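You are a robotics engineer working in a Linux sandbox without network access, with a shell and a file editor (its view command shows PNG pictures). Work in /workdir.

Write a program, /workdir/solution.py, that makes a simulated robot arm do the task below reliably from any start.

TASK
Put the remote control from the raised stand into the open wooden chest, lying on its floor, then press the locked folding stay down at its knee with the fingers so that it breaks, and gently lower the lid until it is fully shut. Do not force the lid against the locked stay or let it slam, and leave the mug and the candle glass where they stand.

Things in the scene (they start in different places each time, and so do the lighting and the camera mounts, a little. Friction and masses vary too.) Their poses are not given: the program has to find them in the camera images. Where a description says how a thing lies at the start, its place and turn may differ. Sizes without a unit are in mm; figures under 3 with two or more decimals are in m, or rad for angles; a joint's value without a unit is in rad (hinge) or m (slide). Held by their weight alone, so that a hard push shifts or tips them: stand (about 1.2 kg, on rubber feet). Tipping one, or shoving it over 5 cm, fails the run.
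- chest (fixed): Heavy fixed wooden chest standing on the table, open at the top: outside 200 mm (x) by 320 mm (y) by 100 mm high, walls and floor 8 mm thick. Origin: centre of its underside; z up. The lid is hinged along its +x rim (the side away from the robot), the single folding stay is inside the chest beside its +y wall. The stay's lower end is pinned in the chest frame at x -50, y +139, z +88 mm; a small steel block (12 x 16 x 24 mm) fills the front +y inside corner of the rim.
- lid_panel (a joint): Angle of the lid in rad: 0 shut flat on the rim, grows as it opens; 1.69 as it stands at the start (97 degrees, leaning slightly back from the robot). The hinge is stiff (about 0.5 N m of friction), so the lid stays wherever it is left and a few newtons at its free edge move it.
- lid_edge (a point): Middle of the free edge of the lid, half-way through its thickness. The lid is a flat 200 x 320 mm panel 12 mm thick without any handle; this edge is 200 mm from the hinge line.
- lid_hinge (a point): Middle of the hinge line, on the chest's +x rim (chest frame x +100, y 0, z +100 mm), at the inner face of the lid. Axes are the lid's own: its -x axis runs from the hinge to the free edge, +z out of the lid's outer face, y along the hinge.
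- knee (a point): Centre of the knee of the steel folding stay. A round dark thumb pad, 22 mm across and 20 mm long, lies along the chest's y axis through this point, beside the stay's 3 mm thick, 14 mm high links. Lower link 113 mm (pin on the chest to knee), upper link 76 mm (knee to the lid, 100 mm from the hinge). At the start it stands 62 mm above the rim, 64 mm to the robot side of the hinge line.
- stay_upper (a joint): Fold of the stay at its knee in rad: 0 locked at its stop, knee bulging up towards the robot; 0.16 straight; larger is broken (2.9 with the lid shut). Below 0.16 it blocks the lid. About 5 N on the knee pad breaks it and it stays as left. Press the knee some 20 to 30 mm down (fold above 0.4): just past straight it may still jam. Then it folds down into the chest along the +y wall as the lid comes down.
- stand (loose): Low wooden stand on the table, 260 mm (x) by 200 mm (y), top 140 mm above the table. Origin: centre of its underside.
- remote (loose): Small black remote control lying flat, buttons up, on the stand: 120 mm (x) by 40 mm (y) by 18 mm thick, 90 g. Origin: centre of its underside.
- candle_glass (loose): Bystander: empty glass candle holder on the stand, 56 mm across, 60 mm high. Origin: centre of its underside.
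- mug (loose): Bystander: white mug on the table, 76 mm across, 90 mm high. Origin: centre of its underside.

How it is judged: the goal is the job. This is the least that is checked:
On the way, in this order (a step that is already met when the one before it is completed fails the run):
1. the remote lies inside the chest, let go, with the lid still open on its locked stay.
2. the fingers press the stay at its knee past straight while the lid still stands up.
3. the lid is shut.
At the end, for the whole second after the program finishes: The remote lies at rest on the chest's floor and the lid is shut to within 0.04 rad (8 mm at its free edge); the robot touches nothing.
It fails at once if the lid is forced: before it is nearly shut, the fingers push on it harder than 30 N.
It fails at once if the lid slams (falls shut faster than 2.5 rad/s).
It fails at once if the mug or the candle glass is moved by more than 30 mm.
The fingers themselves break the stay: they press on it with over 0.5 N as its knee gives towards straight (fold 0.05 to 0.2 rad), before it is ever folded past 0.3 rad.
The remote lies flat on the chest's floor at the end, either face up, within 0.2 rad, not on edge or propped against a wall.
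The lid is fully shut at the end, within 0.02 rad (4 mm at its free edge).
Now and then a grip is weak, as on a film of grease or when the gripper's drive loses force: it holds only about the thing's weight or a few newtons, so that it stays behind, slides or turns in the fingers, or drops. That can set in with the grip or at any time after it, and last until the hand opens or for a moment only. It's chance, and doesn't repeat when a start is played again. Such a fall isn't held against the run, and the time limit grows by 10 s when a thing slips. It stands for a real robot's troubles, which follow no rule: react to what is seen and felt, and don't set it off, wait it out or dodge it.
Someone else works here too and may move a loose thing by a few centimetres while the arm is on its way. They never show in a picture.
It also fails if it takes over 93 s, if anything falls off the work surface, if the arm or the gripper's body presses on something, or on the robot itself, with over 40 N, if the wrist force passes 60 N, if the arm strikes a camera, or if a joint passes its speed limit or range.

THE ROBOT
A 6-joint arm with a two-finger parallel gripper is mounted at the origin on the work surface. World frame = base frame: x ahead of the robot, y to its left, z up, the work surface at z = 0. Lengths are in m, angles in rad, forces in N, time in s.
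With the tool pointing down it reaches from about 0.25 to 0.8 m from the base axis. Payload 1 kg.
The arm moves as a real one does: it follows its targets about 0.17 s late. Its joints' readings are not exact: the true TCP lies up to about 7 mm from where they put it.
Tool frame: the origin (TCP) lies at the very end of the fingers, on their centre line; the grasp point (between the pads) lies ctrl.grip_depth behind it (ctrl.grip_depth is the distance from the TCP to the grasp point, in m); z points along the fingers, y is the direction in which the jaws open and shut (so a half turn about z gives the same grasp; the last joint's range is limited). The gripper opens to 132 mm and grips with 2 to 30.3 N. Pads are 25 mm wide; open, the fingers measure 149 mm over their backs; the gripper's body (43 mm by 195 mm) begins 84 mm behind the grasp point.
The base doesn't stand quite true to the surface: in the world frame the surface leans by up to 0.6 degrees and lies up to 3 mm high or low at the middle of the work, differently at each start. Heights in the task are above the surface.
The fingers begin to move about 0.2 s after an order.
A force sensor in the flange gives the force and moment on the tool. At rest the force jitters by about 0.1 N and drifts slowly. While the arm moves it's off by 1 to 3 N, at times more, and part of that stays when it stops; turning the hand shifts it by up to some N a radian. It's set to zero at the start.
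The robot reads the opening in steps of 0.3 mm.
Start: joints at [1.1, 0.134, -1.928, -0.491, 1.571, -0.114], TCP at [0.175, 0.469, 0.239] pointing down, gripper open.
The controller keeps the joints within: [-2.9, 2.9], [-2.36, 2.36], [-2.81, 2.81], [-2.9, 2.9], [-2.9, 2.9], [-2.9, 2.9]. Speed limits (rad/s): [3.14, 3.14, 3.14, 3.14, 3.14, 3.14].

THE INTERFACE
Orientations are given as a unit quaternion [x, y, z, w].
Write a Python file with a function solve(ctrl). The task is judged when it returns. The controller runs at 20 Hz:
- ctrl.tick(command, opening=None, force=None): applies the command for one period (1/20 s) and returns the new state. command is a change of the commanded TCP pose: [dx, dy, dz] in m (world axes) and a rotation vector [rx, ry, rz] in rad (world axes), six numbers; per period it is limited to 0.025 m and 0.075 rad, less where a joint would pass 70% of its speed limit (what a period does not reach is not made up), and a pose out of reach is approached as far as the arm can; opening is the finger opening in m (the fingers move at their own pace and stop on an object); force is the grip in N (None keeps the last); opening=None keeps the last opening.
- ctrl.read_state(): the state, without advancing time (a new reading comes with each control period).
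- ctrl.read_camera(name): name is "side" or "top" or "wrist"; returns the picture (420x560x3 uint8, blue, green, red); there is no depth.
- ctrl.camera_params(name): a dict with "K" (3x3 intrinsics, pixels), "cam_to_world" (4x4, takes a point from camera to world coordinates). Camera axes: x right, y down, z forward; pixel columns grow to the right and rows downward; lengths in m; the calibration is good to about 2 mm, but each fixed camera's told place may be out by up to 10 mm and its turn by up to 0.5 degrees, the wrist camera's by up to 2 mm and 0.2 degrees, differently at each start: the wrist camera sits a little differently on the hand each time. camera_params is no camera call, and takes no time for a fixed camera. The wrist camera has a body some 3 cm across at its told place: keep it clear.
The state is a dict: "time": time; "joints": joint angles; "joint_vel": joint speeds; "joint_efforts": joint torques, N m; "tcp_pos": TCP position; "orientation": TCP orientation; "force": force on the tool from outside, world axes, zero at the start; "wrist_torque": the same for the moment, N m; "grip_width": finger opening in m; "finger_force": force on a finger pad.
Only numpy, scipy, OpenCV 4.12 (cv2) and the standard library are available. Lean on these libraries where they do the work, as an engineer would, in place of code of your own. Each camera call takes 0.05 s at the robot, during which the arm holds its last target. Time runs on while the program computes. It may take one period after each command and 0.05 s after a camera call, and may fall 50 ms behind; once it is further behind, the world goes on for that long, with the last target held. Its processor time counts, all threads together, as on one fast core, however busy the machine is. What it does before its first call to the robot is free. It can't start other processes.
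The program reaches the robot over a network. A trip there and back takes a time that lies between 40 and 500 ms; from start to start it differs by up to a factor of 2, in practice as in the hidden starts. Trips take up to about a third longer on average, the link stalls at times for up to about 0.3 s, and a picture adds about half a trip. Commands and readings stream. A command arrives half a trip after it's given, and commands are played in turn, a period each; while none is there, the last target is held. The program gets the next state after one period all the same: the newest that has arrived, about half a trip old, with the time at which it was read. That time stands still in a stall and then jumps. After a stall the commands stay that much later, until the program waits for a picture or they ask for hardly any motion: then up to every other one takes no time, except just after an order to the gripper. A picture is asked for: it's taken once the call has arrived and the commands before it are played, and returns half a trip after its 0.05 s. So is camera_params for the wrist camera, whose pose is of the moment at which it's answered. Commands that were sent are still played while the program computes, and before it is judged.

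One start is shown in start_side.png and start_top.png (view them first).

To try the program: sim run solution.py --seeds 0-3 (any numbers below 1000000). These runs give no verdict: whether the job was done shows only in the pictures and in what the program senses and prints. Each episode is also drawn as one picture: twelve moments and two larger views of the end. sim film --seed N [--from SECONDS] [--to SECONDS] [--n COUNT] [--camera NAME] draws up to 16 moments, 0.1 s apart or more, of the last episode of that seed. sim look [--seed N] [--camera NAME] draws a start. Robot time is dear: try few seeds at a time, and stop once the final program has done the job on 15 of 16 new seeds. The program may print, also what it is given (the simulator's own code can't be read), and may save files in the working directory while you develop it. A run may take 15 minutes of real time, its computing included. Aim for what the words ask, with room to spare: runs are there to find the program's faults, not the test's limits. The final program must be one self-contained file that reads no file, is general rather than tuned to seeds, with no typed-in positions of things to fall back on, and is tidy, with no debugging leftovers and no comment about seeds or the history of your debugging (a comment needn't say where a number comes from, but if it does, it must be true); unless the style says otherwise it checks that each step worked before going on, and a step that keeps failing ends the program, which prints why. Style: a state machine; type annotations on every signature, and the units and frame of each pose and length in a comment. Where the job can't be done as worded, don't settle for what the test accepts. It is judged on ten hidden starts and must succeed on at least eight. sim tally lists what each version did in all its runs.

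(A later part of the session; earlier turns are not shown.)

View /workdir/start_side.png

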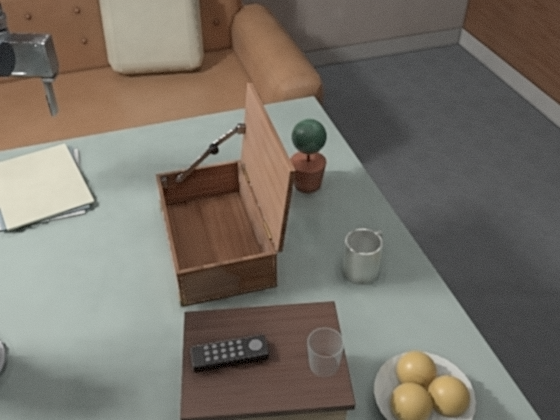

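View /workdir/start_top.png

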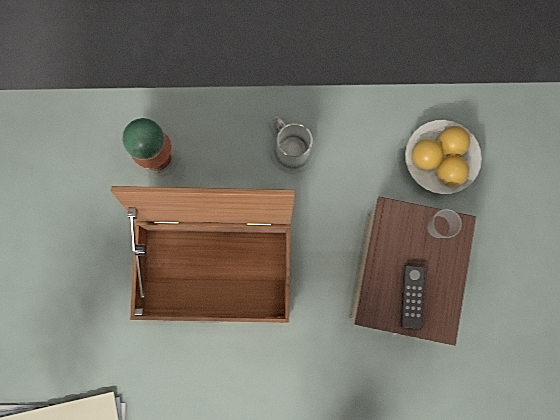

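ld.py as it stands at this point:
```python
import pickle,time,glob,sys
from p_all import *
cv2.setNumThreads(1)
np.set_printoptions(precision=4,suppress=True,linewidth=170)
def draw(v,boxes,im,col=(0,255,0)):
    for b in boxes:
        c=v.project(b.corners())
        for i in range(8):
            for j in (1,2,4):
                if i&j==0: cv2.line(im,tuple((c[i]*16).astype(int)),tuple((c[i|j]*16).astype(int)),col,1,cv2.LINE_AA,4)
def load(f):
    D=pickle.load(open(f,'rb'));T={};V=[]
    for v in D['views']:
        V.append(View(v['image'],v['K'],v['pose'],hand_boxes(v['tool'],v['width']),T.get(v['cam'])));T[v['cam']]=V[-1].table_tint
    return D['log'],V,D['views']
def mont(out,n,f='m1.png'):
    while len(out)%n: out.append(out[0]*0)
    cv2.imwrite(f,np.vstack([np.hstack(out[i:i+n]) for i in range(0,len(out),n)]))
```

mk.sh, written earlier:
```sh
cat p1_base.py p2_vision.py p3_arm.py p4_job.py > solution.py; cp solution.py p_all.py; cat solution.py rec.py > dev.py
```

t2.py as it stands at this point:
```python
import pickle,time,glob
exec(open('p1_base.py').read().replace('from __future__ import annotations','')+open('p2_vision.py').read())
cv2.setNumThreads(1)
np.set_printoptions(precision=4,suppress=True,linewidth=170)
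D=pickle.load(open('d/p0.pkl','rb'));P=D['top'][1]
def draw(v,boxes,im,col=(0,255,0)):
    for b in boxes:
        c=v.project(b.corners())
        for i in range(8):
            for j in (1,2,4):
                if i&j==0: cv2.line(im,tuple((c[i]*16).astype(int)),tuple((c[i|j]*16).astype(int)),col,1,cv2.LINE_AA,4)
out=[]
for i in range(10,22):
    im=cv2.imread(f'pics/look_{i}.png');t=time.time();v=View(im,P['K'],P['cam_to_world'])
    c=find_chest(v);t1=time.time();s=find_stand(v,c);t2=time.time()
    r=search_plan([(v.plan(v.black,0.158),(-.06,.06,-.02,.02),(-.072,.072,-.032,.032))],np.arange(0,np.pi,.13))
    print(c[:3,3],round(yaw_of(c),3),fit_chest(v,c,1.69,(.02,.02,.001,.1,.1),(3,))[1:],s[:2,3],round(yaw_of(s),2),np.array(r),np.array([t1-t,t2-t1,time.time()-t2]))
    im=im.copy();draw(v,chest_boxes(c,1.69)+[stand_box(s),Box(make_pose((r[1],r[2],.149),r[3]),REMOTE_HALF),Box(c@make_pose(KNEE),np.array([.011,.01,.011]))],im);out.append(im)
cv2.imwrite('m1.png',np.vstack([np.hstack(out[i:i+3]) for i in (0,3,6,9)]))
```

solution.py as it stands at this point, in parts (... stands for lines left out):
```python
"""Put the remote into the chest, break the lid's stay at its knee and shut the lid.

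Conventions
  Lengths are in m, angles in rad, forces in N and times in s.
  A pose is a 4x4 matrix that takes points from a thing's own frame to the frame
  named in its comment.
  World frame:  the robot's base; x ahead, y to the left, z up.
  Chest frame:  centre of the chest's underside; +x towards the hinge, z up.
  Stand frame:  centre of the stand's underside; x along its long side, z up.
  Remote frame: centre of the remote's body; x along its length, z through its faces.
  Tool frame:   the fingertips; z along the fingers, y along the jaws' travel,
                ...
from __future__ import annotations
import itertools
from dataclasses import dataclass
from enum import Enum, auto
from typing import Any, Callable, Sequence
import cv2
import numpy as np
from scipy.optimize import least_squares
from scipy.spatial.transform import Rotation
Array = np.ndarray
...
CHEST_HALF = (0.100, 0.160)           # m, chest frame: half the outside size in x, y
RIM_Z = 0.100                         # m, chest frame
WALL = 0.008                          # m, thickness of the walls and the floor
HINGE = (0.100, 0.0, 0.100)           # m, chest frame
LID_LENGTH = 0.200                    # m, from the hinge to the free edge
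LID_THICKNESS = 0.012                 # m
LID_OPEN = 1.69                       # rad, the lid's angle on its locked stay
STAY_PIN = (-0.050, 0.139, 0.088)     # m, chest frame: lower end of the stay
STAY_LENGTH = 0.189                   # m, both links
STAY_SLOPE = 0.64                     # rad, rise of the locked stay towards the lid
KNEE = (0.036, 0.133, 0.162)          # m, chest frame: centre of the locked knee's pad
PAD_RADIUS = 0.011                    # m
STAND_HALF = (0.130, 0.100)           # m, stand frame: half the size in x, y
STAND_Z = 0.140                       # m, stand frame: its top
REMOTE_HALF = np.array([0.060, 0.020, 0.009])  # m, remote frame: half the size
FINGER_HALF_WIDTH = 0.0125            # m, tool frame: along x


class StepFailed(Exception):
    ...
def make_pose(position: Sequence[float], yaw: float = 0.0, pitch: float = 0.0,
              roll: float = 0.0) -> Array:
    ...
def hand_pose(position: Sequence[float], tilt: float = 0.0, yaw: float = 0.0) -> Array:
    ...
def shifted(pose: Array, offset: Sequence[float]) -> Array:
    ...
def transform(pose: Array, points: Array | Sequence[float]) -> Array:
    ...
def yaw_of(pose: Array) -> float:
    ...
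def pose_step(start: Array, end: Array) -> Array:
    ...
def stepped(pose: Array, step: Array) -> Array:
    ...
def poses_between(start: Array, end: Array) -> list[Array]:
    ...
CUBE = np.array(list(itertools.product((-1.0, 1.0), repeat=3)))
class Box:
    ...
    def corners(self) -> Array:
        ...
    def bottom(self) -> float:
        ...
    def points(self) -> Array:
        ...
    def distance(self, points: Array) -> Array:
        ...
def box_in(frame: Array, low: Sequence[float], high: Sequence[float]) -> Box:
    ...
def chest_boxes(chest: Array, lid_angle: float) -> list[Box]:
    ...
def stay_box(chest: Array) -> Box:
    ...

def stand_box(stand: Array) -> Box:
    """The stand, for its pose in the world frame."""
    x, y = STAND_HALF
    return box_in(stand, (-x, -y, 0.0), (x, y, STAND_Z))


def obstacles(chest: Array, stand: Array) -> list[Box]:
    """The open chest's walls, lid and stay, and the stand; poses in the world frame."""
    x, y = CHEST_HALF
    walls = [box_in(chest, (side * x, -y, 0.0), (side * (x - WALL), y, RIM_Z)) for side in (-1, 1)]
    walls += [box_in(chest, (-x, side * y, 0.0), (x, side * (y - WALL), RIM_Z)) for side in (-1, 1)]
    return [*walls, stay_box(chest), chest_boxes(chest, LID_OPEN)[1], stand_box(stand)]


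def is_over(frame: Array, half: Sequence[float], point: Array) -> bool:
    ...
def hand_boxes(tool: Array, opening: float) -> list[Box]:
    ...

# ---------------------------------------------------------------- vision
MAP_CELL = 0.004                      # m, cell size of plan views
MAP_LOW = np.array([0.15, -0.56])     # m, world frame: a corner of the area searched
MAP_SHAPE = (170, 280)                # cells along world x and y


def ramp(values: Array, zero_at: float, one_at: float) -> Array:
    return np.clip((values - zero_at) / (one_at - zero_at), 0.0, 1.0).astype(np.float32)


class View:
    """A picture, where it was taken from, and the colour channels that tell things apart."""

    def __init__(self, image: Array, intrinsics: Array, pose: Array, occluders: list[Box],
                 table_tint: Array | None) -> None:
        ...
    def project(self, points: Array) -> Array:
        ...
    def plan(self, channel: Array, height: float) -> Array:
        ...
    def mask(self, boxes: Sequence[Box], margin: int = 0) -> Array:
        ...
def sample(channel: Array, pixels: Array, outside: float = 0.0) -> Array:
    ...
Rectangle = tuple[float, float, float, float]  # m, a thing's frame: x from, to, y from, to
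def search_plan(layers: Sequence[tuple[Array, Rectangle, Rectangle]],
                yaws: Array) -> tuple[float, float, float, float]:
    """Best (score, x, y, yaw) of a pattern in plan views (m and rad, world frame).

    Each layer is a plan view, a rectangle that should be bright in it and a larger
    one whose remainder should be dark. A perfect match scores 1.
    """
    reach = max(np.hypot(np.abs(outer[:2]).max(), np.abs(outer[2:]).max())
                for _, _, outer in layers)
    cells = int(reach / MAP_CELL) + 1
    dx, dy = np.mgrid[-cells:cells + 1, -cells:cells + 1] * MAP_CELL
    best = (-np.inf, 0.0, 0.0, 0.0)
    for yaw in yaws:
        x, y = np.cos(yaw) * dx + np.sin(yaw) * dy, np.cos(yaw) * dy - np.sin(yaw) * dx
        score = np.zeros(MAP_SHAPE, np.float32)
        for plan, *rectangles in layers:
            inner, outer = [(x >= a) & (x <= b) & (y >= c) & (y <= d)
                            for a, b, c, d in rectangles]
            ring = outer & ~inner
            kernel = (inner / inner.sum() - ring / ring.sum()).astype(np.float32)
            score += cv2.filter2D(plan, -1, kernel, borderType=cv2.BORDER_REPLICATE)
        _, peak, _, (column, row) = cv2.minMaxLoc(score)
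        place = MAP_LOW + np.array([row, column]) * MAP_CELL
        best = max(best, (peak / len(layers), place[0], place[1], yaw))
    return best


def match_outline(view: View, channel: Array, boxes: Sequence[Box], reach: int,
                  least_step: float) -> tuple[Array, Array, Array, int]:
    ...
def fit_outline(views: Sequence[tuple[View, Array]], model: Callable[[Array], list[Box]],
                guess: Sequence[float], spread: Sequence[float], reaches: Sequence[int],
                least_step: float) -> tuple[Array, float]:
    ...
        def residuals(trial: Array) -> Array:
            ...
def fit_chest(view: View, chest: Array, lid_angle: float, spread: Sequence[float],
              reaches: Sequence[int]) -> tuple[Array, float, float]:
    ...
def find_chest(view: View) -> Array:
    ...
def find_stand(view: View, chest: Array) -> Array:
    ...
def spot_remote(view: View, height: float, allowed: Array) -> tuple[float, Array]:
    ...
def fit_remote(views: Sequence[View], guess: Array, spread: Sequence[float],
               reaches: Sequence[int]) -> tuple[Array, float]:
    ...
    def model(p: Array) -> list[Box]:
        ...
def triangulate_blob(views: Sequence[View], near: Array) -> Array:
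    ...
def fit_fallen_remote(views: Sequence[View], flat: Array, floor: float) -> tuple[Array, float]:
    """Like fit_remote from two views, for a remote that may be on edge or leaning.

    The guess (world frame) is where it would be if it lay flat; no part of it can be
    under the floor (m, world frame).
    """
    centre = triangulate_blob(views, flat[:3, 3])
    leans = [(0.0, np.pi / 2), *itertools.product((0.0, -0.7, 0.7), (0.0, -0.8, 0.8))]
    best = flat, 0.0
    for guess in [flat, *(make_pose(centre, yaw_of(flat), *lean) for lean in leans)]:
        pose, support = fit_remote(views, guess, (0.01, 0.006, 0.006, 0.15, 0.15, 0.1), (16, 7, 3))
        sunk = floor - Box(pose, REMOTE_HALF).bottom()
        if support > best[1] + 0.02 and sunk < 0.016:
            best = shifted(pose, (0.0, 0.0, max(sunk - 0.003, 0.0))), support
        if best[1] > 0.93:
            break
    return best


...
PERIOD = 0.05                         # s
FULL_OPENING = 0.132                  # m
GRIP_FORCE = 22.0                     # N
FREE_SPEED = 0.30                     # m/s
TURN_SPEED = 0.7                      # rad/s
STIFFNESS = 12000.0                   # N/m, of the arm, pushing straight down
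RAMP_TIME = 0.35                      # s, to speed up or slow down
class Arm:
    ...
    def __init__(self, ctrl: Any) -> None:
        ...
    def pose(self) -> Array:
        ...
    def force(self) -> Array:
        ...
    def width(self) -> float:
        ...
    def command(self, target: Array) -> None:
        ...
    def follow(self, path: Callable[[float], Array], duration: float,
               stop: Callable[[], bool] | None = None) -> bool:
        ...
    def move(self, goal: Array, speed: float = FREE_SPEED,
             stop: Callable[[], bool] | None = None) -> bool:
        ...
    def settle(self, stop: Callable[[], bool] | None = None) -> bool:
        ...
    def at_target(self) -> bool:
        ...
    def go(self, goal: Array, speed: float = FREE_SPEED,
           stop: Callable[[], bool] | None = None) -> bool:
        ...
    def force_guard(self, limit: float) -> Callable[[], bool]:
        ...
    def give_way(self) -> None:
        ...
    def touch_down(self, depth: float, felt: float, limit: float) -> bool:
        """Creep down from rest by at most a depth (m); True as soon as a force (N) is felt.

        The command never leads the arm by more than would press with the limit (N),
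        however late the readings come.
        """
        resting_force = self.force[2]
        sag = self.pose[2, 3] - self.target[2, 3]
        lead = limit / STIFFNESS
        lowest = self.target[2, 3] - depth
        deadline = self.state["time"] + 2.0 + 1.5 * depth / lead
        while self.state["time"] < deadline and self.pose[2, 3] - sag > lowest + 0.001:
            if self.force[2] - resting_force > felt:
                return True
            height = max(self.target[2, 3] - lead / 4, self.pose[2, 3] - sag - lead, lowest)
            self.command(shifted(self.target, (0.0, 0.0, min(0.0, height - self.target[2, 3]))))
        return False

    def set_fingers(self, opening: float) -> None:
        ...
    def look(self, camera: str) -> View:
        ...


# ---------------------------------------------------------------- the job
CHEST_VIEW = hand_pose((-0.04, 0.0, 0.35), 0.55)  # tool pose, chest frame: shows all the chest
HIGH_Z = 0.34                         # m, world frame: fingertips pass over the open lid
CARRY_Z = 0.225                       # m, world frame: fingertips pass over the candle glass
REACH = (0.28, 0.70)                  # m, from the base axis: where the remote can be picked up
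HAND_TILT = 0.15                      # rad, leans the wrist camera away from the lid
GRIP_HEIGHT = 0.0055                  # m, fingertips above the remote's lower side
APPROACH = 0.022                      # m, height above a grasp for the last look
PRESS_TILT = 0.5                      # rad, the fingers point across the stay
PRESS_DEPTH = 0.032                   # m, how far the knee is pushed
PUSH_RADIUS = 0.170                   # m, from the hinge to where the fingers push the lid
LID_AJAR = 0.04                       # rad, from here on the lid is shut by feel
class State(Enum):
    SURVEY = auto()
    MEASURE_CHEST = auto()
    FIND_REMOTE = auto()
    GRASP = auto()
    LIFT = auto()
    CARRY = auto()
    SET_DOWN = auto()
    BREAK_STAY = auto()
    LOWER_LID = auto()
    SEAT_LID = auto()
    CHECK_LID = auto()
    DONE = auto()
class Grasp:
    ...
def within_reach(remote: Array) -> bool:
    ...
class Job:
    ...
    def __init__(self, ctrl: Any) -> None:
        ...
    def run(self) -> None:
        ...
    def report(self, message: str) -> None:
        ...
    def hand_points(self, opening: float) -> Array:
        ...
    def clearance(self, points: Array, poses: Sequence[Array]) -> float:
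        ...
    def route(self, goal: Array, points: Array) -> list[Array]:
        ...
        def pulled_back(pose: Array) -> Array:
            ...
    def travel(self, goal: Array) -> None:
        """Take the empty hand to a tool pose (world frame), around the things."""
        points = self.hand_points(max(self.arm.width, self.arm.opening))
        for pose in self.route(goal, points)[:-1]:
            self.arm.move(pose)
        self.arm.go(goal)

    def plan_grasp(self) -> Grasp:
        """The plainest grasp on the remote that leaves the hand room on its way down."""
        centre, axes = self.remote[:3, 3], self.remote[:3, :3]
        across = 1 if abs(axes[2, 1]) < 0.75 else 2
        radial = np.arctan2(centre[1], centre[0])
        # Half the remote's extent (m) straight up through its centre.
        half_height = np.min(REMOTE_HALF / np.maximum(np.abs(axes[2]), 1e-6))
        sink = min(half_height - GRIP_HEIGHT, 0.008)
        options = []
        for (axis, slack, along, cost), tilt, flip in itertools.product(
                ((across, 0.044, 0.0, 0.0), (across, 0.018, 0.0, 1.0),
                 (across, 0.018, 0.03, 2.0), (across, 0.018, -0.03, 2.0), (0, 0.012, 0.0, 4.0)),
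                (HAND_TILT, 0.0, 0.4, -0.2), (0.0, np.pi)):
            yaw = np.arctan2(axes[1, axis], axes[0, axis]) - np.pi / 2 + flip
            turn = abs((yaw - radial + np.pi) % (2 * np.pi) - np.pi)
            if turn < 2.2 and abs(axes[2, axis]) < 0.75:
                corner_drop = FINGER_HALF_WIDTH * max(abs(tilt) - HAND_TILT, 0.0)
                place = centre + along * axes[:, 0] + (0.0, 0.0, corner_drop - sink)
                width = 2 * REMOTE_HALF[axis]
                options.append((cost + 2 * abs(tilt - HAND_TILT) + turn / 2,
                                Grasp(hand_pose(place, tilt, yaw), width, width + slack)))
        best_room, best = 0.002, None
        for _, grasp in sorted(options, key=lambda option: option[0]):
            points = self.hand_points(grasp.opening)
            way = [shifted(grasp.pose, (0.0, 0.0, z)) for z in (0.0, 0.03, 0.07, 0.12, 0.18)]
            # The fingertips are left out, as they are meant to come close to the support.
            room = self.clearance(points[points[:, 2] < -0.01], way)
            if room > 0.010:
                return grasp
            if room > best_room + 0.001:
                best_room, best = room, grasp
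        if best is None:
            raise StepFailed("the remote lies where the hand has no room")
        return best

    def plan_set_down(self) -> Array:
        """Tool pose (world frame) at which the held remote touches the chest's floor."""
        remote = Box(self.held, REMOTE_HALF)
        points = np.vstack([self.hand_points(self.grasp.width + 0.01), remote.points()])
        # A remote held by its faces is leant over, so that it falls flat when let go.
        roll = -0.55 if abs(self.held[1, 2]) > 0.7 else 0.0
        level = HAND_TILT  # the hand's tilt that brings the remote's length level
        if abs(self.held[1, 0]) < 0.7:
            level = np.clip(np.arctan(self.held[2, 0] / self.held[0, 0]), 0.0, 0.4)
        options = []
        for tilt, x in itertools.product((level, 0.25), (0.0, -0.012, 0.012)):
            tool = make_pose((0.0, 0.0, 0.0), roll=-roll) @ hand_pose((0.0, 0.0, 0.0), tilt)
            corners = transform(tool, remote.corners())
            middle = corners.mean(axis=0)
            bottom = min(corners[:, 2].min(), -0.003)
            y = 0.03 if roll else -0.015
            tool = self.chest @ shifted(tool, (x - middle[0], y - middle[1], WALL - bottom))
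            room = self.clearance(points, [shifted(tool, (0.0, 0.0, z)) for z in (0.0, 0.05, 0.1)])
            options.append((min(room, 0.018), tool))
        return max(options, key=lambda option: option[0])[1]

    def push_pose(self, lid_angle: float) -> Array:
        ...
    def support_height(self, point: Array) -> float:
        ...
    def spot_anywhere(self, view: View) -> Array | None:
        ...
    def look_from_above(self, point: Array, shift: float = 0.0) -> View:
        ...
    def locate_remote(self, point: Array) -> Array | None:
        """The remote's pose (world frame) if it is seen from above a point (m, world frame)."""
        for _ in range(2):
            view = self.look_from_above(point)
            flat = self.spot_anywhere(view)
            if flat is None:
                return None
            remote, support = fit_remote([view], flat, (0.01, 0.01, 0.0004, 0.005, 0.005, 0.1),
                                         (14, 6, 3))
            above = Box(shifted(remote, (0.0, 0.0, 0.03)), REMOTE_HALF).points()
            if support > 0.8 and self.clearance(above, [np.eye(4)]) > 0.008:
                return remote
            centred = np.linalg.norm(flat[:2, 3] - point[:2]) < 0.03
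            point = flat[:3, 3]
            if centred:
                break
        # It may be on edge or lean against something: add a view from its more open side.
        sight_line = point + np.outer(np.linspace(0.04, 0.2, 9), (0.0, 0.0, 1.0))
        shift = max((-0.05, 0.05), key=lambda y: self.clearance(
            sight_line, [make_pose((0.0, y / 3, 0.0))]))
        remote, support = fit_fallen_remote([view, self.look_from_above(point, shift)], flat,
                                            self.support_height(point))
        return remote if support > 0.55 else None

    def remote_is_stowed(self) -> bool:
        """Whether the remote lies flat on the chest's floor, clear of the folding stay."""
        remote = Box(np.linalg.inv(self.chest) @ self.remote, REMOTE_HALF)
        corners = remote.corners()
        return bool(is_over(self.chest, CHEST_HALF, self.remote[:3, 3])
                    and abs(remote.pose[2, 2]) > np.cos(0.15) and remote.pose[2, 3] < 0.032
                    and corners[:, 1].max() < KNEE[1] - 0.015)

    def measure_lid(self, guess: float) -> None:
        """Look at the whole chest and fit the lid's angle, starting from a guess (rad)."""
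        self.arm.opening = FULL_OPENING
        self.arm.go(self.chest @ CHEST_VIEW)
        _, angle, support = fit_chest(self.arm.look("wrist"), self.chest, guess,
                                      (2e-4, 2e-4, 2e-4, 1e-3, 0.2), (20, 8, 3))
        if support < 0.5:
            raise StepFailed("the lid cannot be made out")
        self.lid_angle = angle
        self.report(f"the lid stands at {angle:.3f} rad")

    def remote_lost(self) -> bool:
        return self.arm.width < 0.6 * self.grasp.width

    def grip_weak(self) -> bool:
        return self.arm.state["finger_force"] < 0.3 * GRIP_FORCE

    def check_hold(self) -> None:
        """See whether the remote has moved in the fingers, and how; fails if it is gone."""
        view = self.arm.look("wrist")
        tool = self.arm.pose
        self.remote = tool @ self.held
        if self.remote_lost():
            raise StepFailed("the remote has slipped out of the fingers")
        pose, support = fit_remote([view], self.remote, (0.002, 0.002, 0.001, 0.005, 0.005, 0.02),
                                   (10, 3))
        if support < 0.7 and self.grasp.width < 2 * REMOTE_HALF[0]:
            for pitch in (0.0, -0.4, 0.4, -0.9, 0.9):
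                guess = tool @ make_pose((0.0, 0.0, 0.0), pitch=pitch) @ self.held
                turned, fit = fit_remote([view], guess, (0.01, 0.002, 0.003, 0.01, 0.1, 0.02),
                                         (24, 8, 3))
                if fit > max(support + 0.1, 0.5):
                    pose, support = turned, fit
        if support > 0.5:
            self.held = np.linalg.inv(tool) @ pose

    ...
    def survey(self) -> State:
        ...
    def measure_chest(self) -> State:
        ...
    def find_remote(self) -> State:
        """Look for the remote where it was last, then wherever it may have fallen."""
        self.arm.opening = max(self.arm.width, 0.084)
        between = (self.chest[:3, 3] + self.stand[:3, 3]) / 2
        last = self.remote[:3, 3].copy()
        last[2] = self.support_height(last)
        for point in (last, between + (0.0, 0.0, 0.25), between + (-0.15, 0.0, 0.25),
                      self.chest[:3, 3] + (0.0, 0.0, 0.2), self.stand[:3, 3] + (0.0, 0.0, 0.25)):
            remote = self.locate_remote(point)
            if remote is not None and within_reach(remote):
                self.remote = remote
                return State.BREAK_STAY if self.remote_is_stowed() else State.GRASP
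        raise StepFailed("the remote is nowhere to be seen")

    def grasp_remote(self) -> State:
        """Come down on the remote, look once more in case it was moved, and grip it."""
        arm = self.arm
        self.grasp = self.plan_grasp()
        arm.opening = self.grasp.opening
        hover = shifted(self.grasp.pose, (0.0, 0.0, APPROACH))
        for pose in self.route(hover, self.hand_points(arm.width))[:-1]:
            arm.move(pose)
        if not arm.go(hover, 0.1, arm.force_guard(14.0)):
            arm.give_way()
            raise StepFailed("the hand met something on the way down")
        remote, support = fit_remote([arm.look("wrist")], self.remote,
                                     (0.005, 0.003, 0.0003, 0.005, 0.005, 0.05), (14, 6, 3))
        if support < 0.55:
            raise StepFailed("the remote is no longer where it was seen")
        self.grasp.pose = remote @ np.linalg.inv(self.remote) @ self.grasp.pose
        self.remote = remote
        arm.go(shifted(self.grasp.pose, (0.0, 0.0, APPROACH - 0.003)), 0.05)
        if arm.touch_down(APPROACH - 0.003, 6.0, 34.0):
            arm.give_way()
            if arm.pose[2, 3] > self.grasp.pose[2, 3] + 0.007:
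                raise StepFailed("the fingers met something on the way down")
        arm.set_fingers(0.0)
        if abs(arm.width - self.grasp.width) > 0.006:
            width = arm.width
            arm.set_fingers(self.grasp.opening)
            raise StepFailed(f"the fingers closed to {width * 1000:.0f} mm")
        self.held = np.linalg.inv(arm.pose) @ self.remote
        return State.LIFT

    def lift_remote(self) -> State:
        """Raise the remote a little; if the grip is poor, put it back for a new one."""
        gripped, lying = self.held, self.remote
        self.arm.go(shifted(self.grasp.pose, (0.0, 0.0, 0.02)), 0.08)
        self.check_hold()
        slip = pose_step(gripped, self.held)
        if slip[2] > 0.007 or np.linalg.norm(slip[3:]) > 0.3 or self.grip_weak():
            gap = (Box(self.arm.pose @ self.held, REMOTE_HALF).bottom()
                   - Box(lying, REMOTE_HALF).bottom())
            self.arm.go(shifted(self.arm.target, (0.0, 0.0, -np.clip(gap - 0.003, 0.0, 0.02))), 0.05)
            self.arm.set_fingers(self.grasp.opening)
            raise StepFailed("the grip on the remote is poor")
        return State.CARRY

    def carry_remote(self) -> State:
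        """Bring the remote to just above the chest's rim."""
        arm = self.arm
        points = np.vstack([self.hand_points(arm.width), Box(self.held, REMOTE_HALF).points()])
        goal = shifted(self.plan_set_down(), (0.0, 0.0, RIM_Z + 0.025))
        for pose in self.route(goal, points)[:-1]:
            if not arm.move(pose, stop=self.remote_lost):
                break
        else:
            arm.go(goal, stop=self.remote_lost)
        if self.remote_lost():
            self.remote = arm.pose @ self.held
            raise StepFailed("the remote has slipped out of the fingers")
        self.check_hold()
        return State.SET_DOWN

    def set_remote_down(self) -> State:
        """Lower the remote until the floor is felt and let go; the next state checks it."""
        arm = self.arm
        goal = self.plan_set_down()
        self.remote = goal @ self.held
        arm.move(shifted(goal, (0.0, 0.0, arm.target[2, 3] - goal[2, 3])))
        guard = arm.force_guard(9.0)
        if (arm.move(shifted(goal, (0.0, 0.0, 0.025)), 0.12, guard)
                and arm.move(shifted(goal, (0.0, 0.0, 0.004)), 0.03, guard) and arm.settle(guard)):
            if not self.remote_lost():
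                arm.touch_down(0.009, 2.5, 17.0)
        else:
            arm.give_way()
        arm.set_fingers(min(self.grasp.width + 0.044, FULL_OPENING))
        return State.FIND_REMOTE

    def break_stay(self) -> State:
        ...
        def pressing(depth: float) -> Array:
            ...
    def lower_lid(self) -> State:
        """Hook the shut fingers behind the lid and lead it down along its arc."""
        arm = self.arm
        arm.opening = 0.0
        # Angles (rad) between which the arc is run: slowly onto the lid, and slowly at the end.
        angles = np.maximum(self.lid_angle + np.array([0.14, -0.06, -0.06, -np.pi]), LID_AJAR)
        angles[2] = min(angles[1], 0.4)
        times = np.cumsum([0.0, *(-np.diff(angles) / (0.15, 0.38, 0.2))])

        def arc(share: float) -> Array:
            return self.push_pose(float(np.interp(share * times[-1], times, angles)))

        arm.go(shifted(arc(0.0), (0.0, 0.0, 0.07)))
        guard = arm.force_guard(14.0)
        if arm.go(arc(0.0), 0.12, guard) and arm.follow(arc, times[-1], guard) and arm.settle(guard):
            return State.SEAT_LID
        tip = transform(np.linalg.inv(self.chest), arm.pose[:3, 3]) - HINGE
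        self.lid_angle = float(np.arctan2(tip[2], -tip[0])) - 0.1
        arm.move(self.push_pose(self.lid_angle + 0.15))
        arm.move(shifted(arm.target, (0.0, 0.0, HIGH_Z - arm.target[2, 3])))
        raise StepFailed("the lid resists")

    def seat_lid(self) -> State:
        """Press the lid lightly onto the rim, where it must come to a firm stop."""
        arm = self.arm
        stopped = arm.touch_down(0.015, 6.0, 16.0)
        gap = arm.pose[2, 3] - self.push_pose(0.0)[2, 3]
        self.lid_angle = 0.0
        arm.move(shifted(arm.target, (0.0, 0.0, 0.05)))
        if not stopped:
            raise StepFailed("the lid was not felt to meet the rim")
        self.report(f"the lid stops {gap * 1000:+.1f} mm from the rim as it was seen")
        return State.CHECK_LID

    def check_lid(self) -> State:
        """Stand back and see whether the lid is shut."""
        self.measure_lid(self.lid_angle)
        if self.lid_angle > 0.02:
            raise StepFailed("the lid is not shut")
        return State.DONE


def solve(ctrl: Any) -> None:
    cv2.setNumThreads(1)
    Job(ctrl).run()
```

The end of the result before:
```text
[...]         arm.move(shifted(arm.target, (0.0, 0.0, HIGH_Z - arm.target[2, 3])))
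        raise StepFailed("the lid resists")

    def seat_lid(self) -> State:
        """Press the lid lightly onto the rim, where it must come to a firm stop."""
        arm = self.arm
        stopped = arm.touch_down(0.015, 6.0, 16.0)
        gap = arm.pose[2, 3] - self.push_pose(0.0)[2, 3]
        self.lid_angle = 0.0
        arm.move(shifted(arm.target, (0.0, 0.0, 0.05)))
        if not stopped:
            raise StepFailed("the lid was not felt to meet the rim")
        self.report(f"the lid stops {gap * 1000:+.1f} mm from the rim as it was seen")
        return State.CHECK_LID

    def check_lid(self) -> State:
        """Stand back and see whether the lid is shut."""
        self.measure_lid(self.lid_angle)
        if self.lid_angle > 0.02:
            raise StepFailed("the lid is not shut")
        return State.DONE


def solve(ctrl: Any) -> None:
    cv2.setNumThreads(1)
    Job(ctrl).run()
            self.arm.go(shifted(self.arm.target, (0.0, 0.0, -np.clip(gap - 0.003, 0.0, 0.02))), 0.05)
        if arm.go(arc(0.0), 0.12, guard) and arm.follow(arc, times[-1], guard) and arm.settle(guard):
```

```bash
cd /workdir; python3 - <<'E'
def rep(s,a,b):
    assert s.count(a)==1,(s.count(a),a); return s.replace(a,b)
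def between(s,a,b,new):
    i=s.index(a); j=s.index(b,i) if b else len(s); return s[:i]+new+s[j:]
s=open('p1_base.py').read()
s=rep(s,"PAD_RADIUS =","KNEE_SHUT = (0.045, 0.133, 0.027)     # m, chest frame: the same with the lid shut\nPAD_RADIUS =")
s=rep(s,"def obstacles(",'''def remote_box(remote: Array) -> Box:
    """The remote, in the frame in which its pose is given."""
    return Box(remote, REMOTE_HALF)


def obstacles(''')
open('p1_base.py','w').write(s)
s=open('p2_vision.py').read()
s=between(s,"    best = flat, 0.0\n","    return best\n\n\n" if False else None,'''    guesses = [(flat, 0.005), (flat, 0.15)]  # each with how far (rad) it may be tipped
    guesses += [(make_pose(centre, yaw_of(flat), *lean), 0.15) for lean in leans]
    best = flat, 0.0
    for guess, tip in guesses:
        pose, support = fit_remote(views, guess, (0.01, 0.006, 0.006, tip, tip, 0.1), (16, 7, 3))
        sunk = floor - remote_box(pose).bottom()
        if support > best[1] + 0.02 and sunk < 0.016:
            best = shifted(pose, (0.0, 0.0, max(sunk - 0.003, 0.0))), support
        if best[1] > 0.9:
            break
    return best


''')
s=rep(s,"def ramp(values: Array, zero_at: float, one_at: float) -> Array:\n",'def ramp(values: Array, zero_at: float, one_at: float) -> Array:\n    """A soft threshold."""\n')
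open('p2_vision.py','w').write(s)
s=open('p3_arm.py').read()
s=rep(s,"sag = self.pose[2, 3] - self.target[2, 3]","sag = np.clip(self.pose[2, 3] - self.target[2, 3], 0.0, 0.001)")
s=s.replace("sag = np.clip(self.pose[2, 3] - self.target[2, 3], 0.0, 0.001)","offset = np.clip(self.pose[2, 3] - self.target[2, 3], 0.0, 0.001)  # m, left by friction").replace("- sag","- offset")
open('p3_arm.py','w').write(s)

s=open('p4_job.py').read()
s=between(s,"    def plan_grasp","        best_room, best = 0.002",'''    def grasp_options(self) -> list[Grasp]:
        """Grasps on the remote as it lies, the plainest first."""
        centre, axes = self.remote[:3, 3], self.remote[:3, :3]
        radial = np.arctan2(centre[1], centre[0])
        half_height = np.min(REMOTE_HALF / np.maximum(np.abs(axes[2]), 1e-6))  # m, straight down
        sink = min(half_height - GRIP_HEIGHT, 0.008)  # m, fingertips below the centre
        across = 1 if abs(axes[2, 1]) < 0.75 else 2
        # The remote's axis between the pads, spare opening (m), shift along the remote (m), cost.
        kinds = ((across, 0.044, 0.0, 0.0), (across, 0.018, 0.0, 1.0), (across, 0.018, 0.03, 2.0),
                 (across, 0.018, -0.03, 2.0), (0, 0.012, 0.0, 4.0))
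        options = []
        for (axis, spare, along, cost), tilt, flip in itertools.product(
                kinds, (HAND_TILT, 0.0, 0.4, -0.2), (0.0, np.pi)):
            yaw = np.arctan2(axes[1, axis], axes[0, axis]) - np.pi / 2 + flip
            turn = abs((yaw - radial + np.pi) % (2 * np.pi) - np.pi)
            if turn < MAX_WRIST_TURN and abs(axes[2, axis]) < 0.75:
                corner_drop = FINGER_HALF_WIDTH * max(abs(tilt) - HAND_TILT, 0.0)
                place = centre + along * axes[:, 0] + (0.0, 0.0, corner_drop - sink)
                width = 2 * REMOTE_HALF[axis]
                options.append((cost + 2 * abs(tilt - HAND_TILT) + turn / 2,
                                Grasp(hand_pose(place, tilt, yaw), width, width + spare)))
        return [grasp for _, grasp in sorted(options, key=lambda option: option[0])]

    def plan_grasp(self) -> Grasp:
        """The plainest grasp on the remote that leaves the hand room on its way down."""
''')
s=rep(s,"        for _, grasp in sorted(options, key=lambda option: option[0]):\n","        for grasp in self.grasp_options():\n")
s=rep(s,"HAND_TILT = 0.15 ","MAX_WRIST_TURN = 2.2                  # rad, of the hand from pointing away from the base\nHAND_TILT = 0.15 ")
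s=between(s,"        remote = Box(np.linalg.inv(self.chest) @ self.remote","    def measure_lid",'''        remote = np.linalg.inv(self.chest) @ self.remote  # pose, chest frame
        return bool(is_over(self.chest, CHEST_HALF, self.remote[:3, 3])
                    and abs(remote[2, 2]) > np.cos(0.15) and remote[2, 3] < 0.03
                    and remote_box(remote).distance(np.array(KNEE_SHUT)) > 0.025)

''')
s=between(s,"        if support < 0.7 and self.grasp.width","                if fit > max",'''        if support < 0.75 and self.grasp.width < 2 * REMOTE_HALF[0]:
            # Try it slid (m) along, or turned (rad) between, the pads.
            for slide, pitch in ((0.0, 0.0), (-0.022, 0.0), (0.022, 0.0),
                                 (0.0, -0.4), (0.0, 0.4), (0.0, -0.9), (0.0, 0.9)):
                guess = tool @ make_pose((slide, 0.0, 0.0), pitch=pitch) @ self.held
                moved, fit = fit_remote([view], guess, (0.01, 0.002, 0.003, 0.01, 0.1, 0.02),
                                        (24, 8, 3))
''').replace("pose, support = turned, fit","pose, support = moved, fit")
s=rep(s,'''(0.005, 0.003, 0.0003, 0.005, 0.005, 0.05), (14, 6, 3))
        if support < 0.55:''','''(0.005, 0.003, 0.0003, 0.005, 0.005, 0.05), (20, 8, 3))
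        lies_flat = abs(remote[2, 2]) > 0.99
        if support < (0.72 if lies_flat else 0.5):''')
s=between(s,"            gap = (Box(self.arm.pose","            self.arm.set_fingers(self.grasp.opening)\n            raise StepFailed(\"the grip",'''            gap = remote_box(self.arm.pose @ self.held).bottom() - remote_box(lying).bottom()
            descent = np.clip(gap - 0.003, 0.0, 0.02)
            self.arm.go(shifted(self.arm.target, (0.0, 0.0, -descent)), 0.05)
''')
s=between(s,"        if (arm.move(shifted(goal, (0.0, 0.0, 0.025))","        arm.set_fingers(min(",'''        if not (arm.move(shifted(goal, (0.0, 0.0, 0.025)), 0.12, guard)
                and arm.go(shifted(goal, (0.0, 0.0, 0.004)), 0.03, guard)):
            arm.give_way()
        if not self.remote_lost():
            arm.touch_down(arm.target[2, 3] - goal[2, 3] + 0.005, 2.5, 17.0)
''')
s=rep(s,'''        if arm.go(arc(0.0), 0.12, guard) and arm.follow(arc, times[-1], guard) and arm.settle(guard):
''','''        if (arm.go(arc(0.0), 0.12, guard) and arm.follow(arc, times[-1], guard)
                and arm.settle(guard)):
''')
s=rep(s,"        if not stopped:\n","        if not stopped or gap > 0.005:\n")
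s=rep(s,"        gap = arm.pose[2, 3] - self.push_pose(0.0)[2, 3]\n","        gap = arm.pose[2, 3] - self.push_pose(0.0)[2, 3]  # m, above a shut lid\n")
s=s.replace("Box(self.held, REMOTE_HALF)","remote_box(self.held)").replace("Box(shifted(remote, (0.0, 0.0, 0.03)), REMOTE_HALF)","remote_box(shifted(remote, (0.0, 0.0, 0.03)))")
s=rep(s,'''        """Look for the remote where it was last, then wherever it may have fallen."""''','''        """Look for the remote where it was last, then wherever it may have fallen.

        This is also the check after setting it down: the stay's turn comes only once the
        remote is seen to lie flat in the chest.
        """''')
s=rep(s,"    def remote_lost(self) -> bool:\n",'    def remote_lost(self) -> bool:\n        """Whether the fingers have closed past the remote\'s width."""\n')
s=rep(s,"    def grip_weak(self) -> bool:\n",'    def grip_weak(self) -> bool:\n        """Whether the pads press with far less than the force ordered."""\n')
s=rep(s,"def solve(ctrl: Any) -> None:\n",'def solve(ctrl: Any) -> None:\n    """Do the job with the given robot controller."""\n')
open('p4_job.py','w').write(s)
s=open('p1_base.py').read()
s=rep(s,"  Lengths are in m, angles in rad, forces in N and times in s.\n","  Lengths are in m, angles in rad, forces in N and times in s. Offsets added to a\n  pose are along the axes of the frame that the pose is given in.\n")
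open('p1_base.py','w').write(s)
E
sh mk.sh; awk 'length>100' solution.py; cat > t9.py <<'E'
from ld import *
# offline: in-hand check against a wrong belief, and the set-down plans
log,V,M=load('d/r17526401.pkl')
j=Job.__new__(Job);m=np.linalg.inv(M[1]['tool'])@M[1]['pose']
j.hand_extras=np.vstack([Box(m,np.full(3,.018)).points(),box_in(np.eye(4),(-0.032, -0.032, -0.26), (0.032, 0.032, -0.165)).points()])
j.chest=make_pose((0.5024,0.1632,0.0014),-.227);j.stand=make_pose((.574,-.184,.0014),-.16)
class A: pass
j.arm=A();j.arm.look=lambda c:V[4];j.arm.pose=M[4]['tool'];j.arm.width=.04;j.grasp=Grasp(np.eye(4),.04,.084)
true=np.linalg.inv(j.arm.pose)@make_pose((0.5379,-0.1688,0.1699))
for sl,p in ((0,0),(.008,0),(.015,0),(-.015,0),(.03,0),(-.03,0),(0,.2),(0,-.3),(0,.6)):
    j.held=make_pose((sl,0,0),pitch=p)@true;j.check_hold();print(sl,p,pose_step(true,j.held))
for sl in (0,.008,.012,.018,.03):
    r,s=fit_remote([V[3]],make_pose((.5378+sl,-.1678,.1506)),(0.005, 0.003, 0.0003, 0.005, 0.005, 0.05), (20, 8, 3));print(sl,r[0,3]-.5378,s)
for roll in (0,np.pi/2,-np.pi/2):
    j.remote=make_pose((.53,-.17,.1414+(.02 if roll else .009)),.1,0,roll);j.grasp=g=j.plan_grasp();j.held=np.linalg.inv(g.pose)@j.remote
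    T=j.plan_set_down();pts=np.vstack([j.hand_points(g.width+.044),remote_box(j.held).points()]);print(g.width,g.pose[:3,3],(np.linalg.inv(j.chest)@T)[:3,3],j.clearance(pts,[T]),transform(np.linalg.inv(j.chest)@T,pts)[:,2].min())
E
python3 t9.py
```

```text
0 0 [-0.     -0.      0.0003 -0.0003  0.0005  0.0023]
0.008 0 [-0.0001 -0.      0.0011 -0.0002  0.0101  0.0027]
0.015 0 [ 0.0001 -0.      0.0004 -0.0001  0.011   0.0018]
-0.015 0 [-0.0001  0.      0.0012 -0.0001  0.0117  0.002 ]
0.03 0 [-0.0001 -0.      0.0011 -0.0002  0.0101  0.0027]
-0.03 0 [-0.0005  0.      0.0025 -0.0004  0.0102  0.0031]
0 0.2 [-0.0003  0.      0.0018  0.0002  0.0136  0.0027]
0 -0.3 [-0.0012  0.0015 -0.0013  0.0045 -0.2989 -0.0152]
0 0.6 [-0.0006  0.0001  0.0021  0.0005  0.0275  0.001 ]
0 -1.3880911249208872e-05 1.0
0.008 -1.081588726592475e-05 1.0
0.012 -8.682449472940945e-06 1.0
0.018 0.017995585041062134 0.5641025641025641
0.03 0.02999691679303873 0.4915254237288136
0.04 [ 0.53   -0.17    0.1469] [ 0.     -0.015   0.0135] 0.031999999999999945 0.007999999999999997
0.018 [ 0.53   -0.17    0.1534] [-0.      0.0342  0.0229] 0.020964154597531322 0.0006958378765224461
0.018 [ 0.53   -0.17    0.1534] [0.     0.0342 0.0229] 0.02096415459753133 0.0006958378765224565
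```

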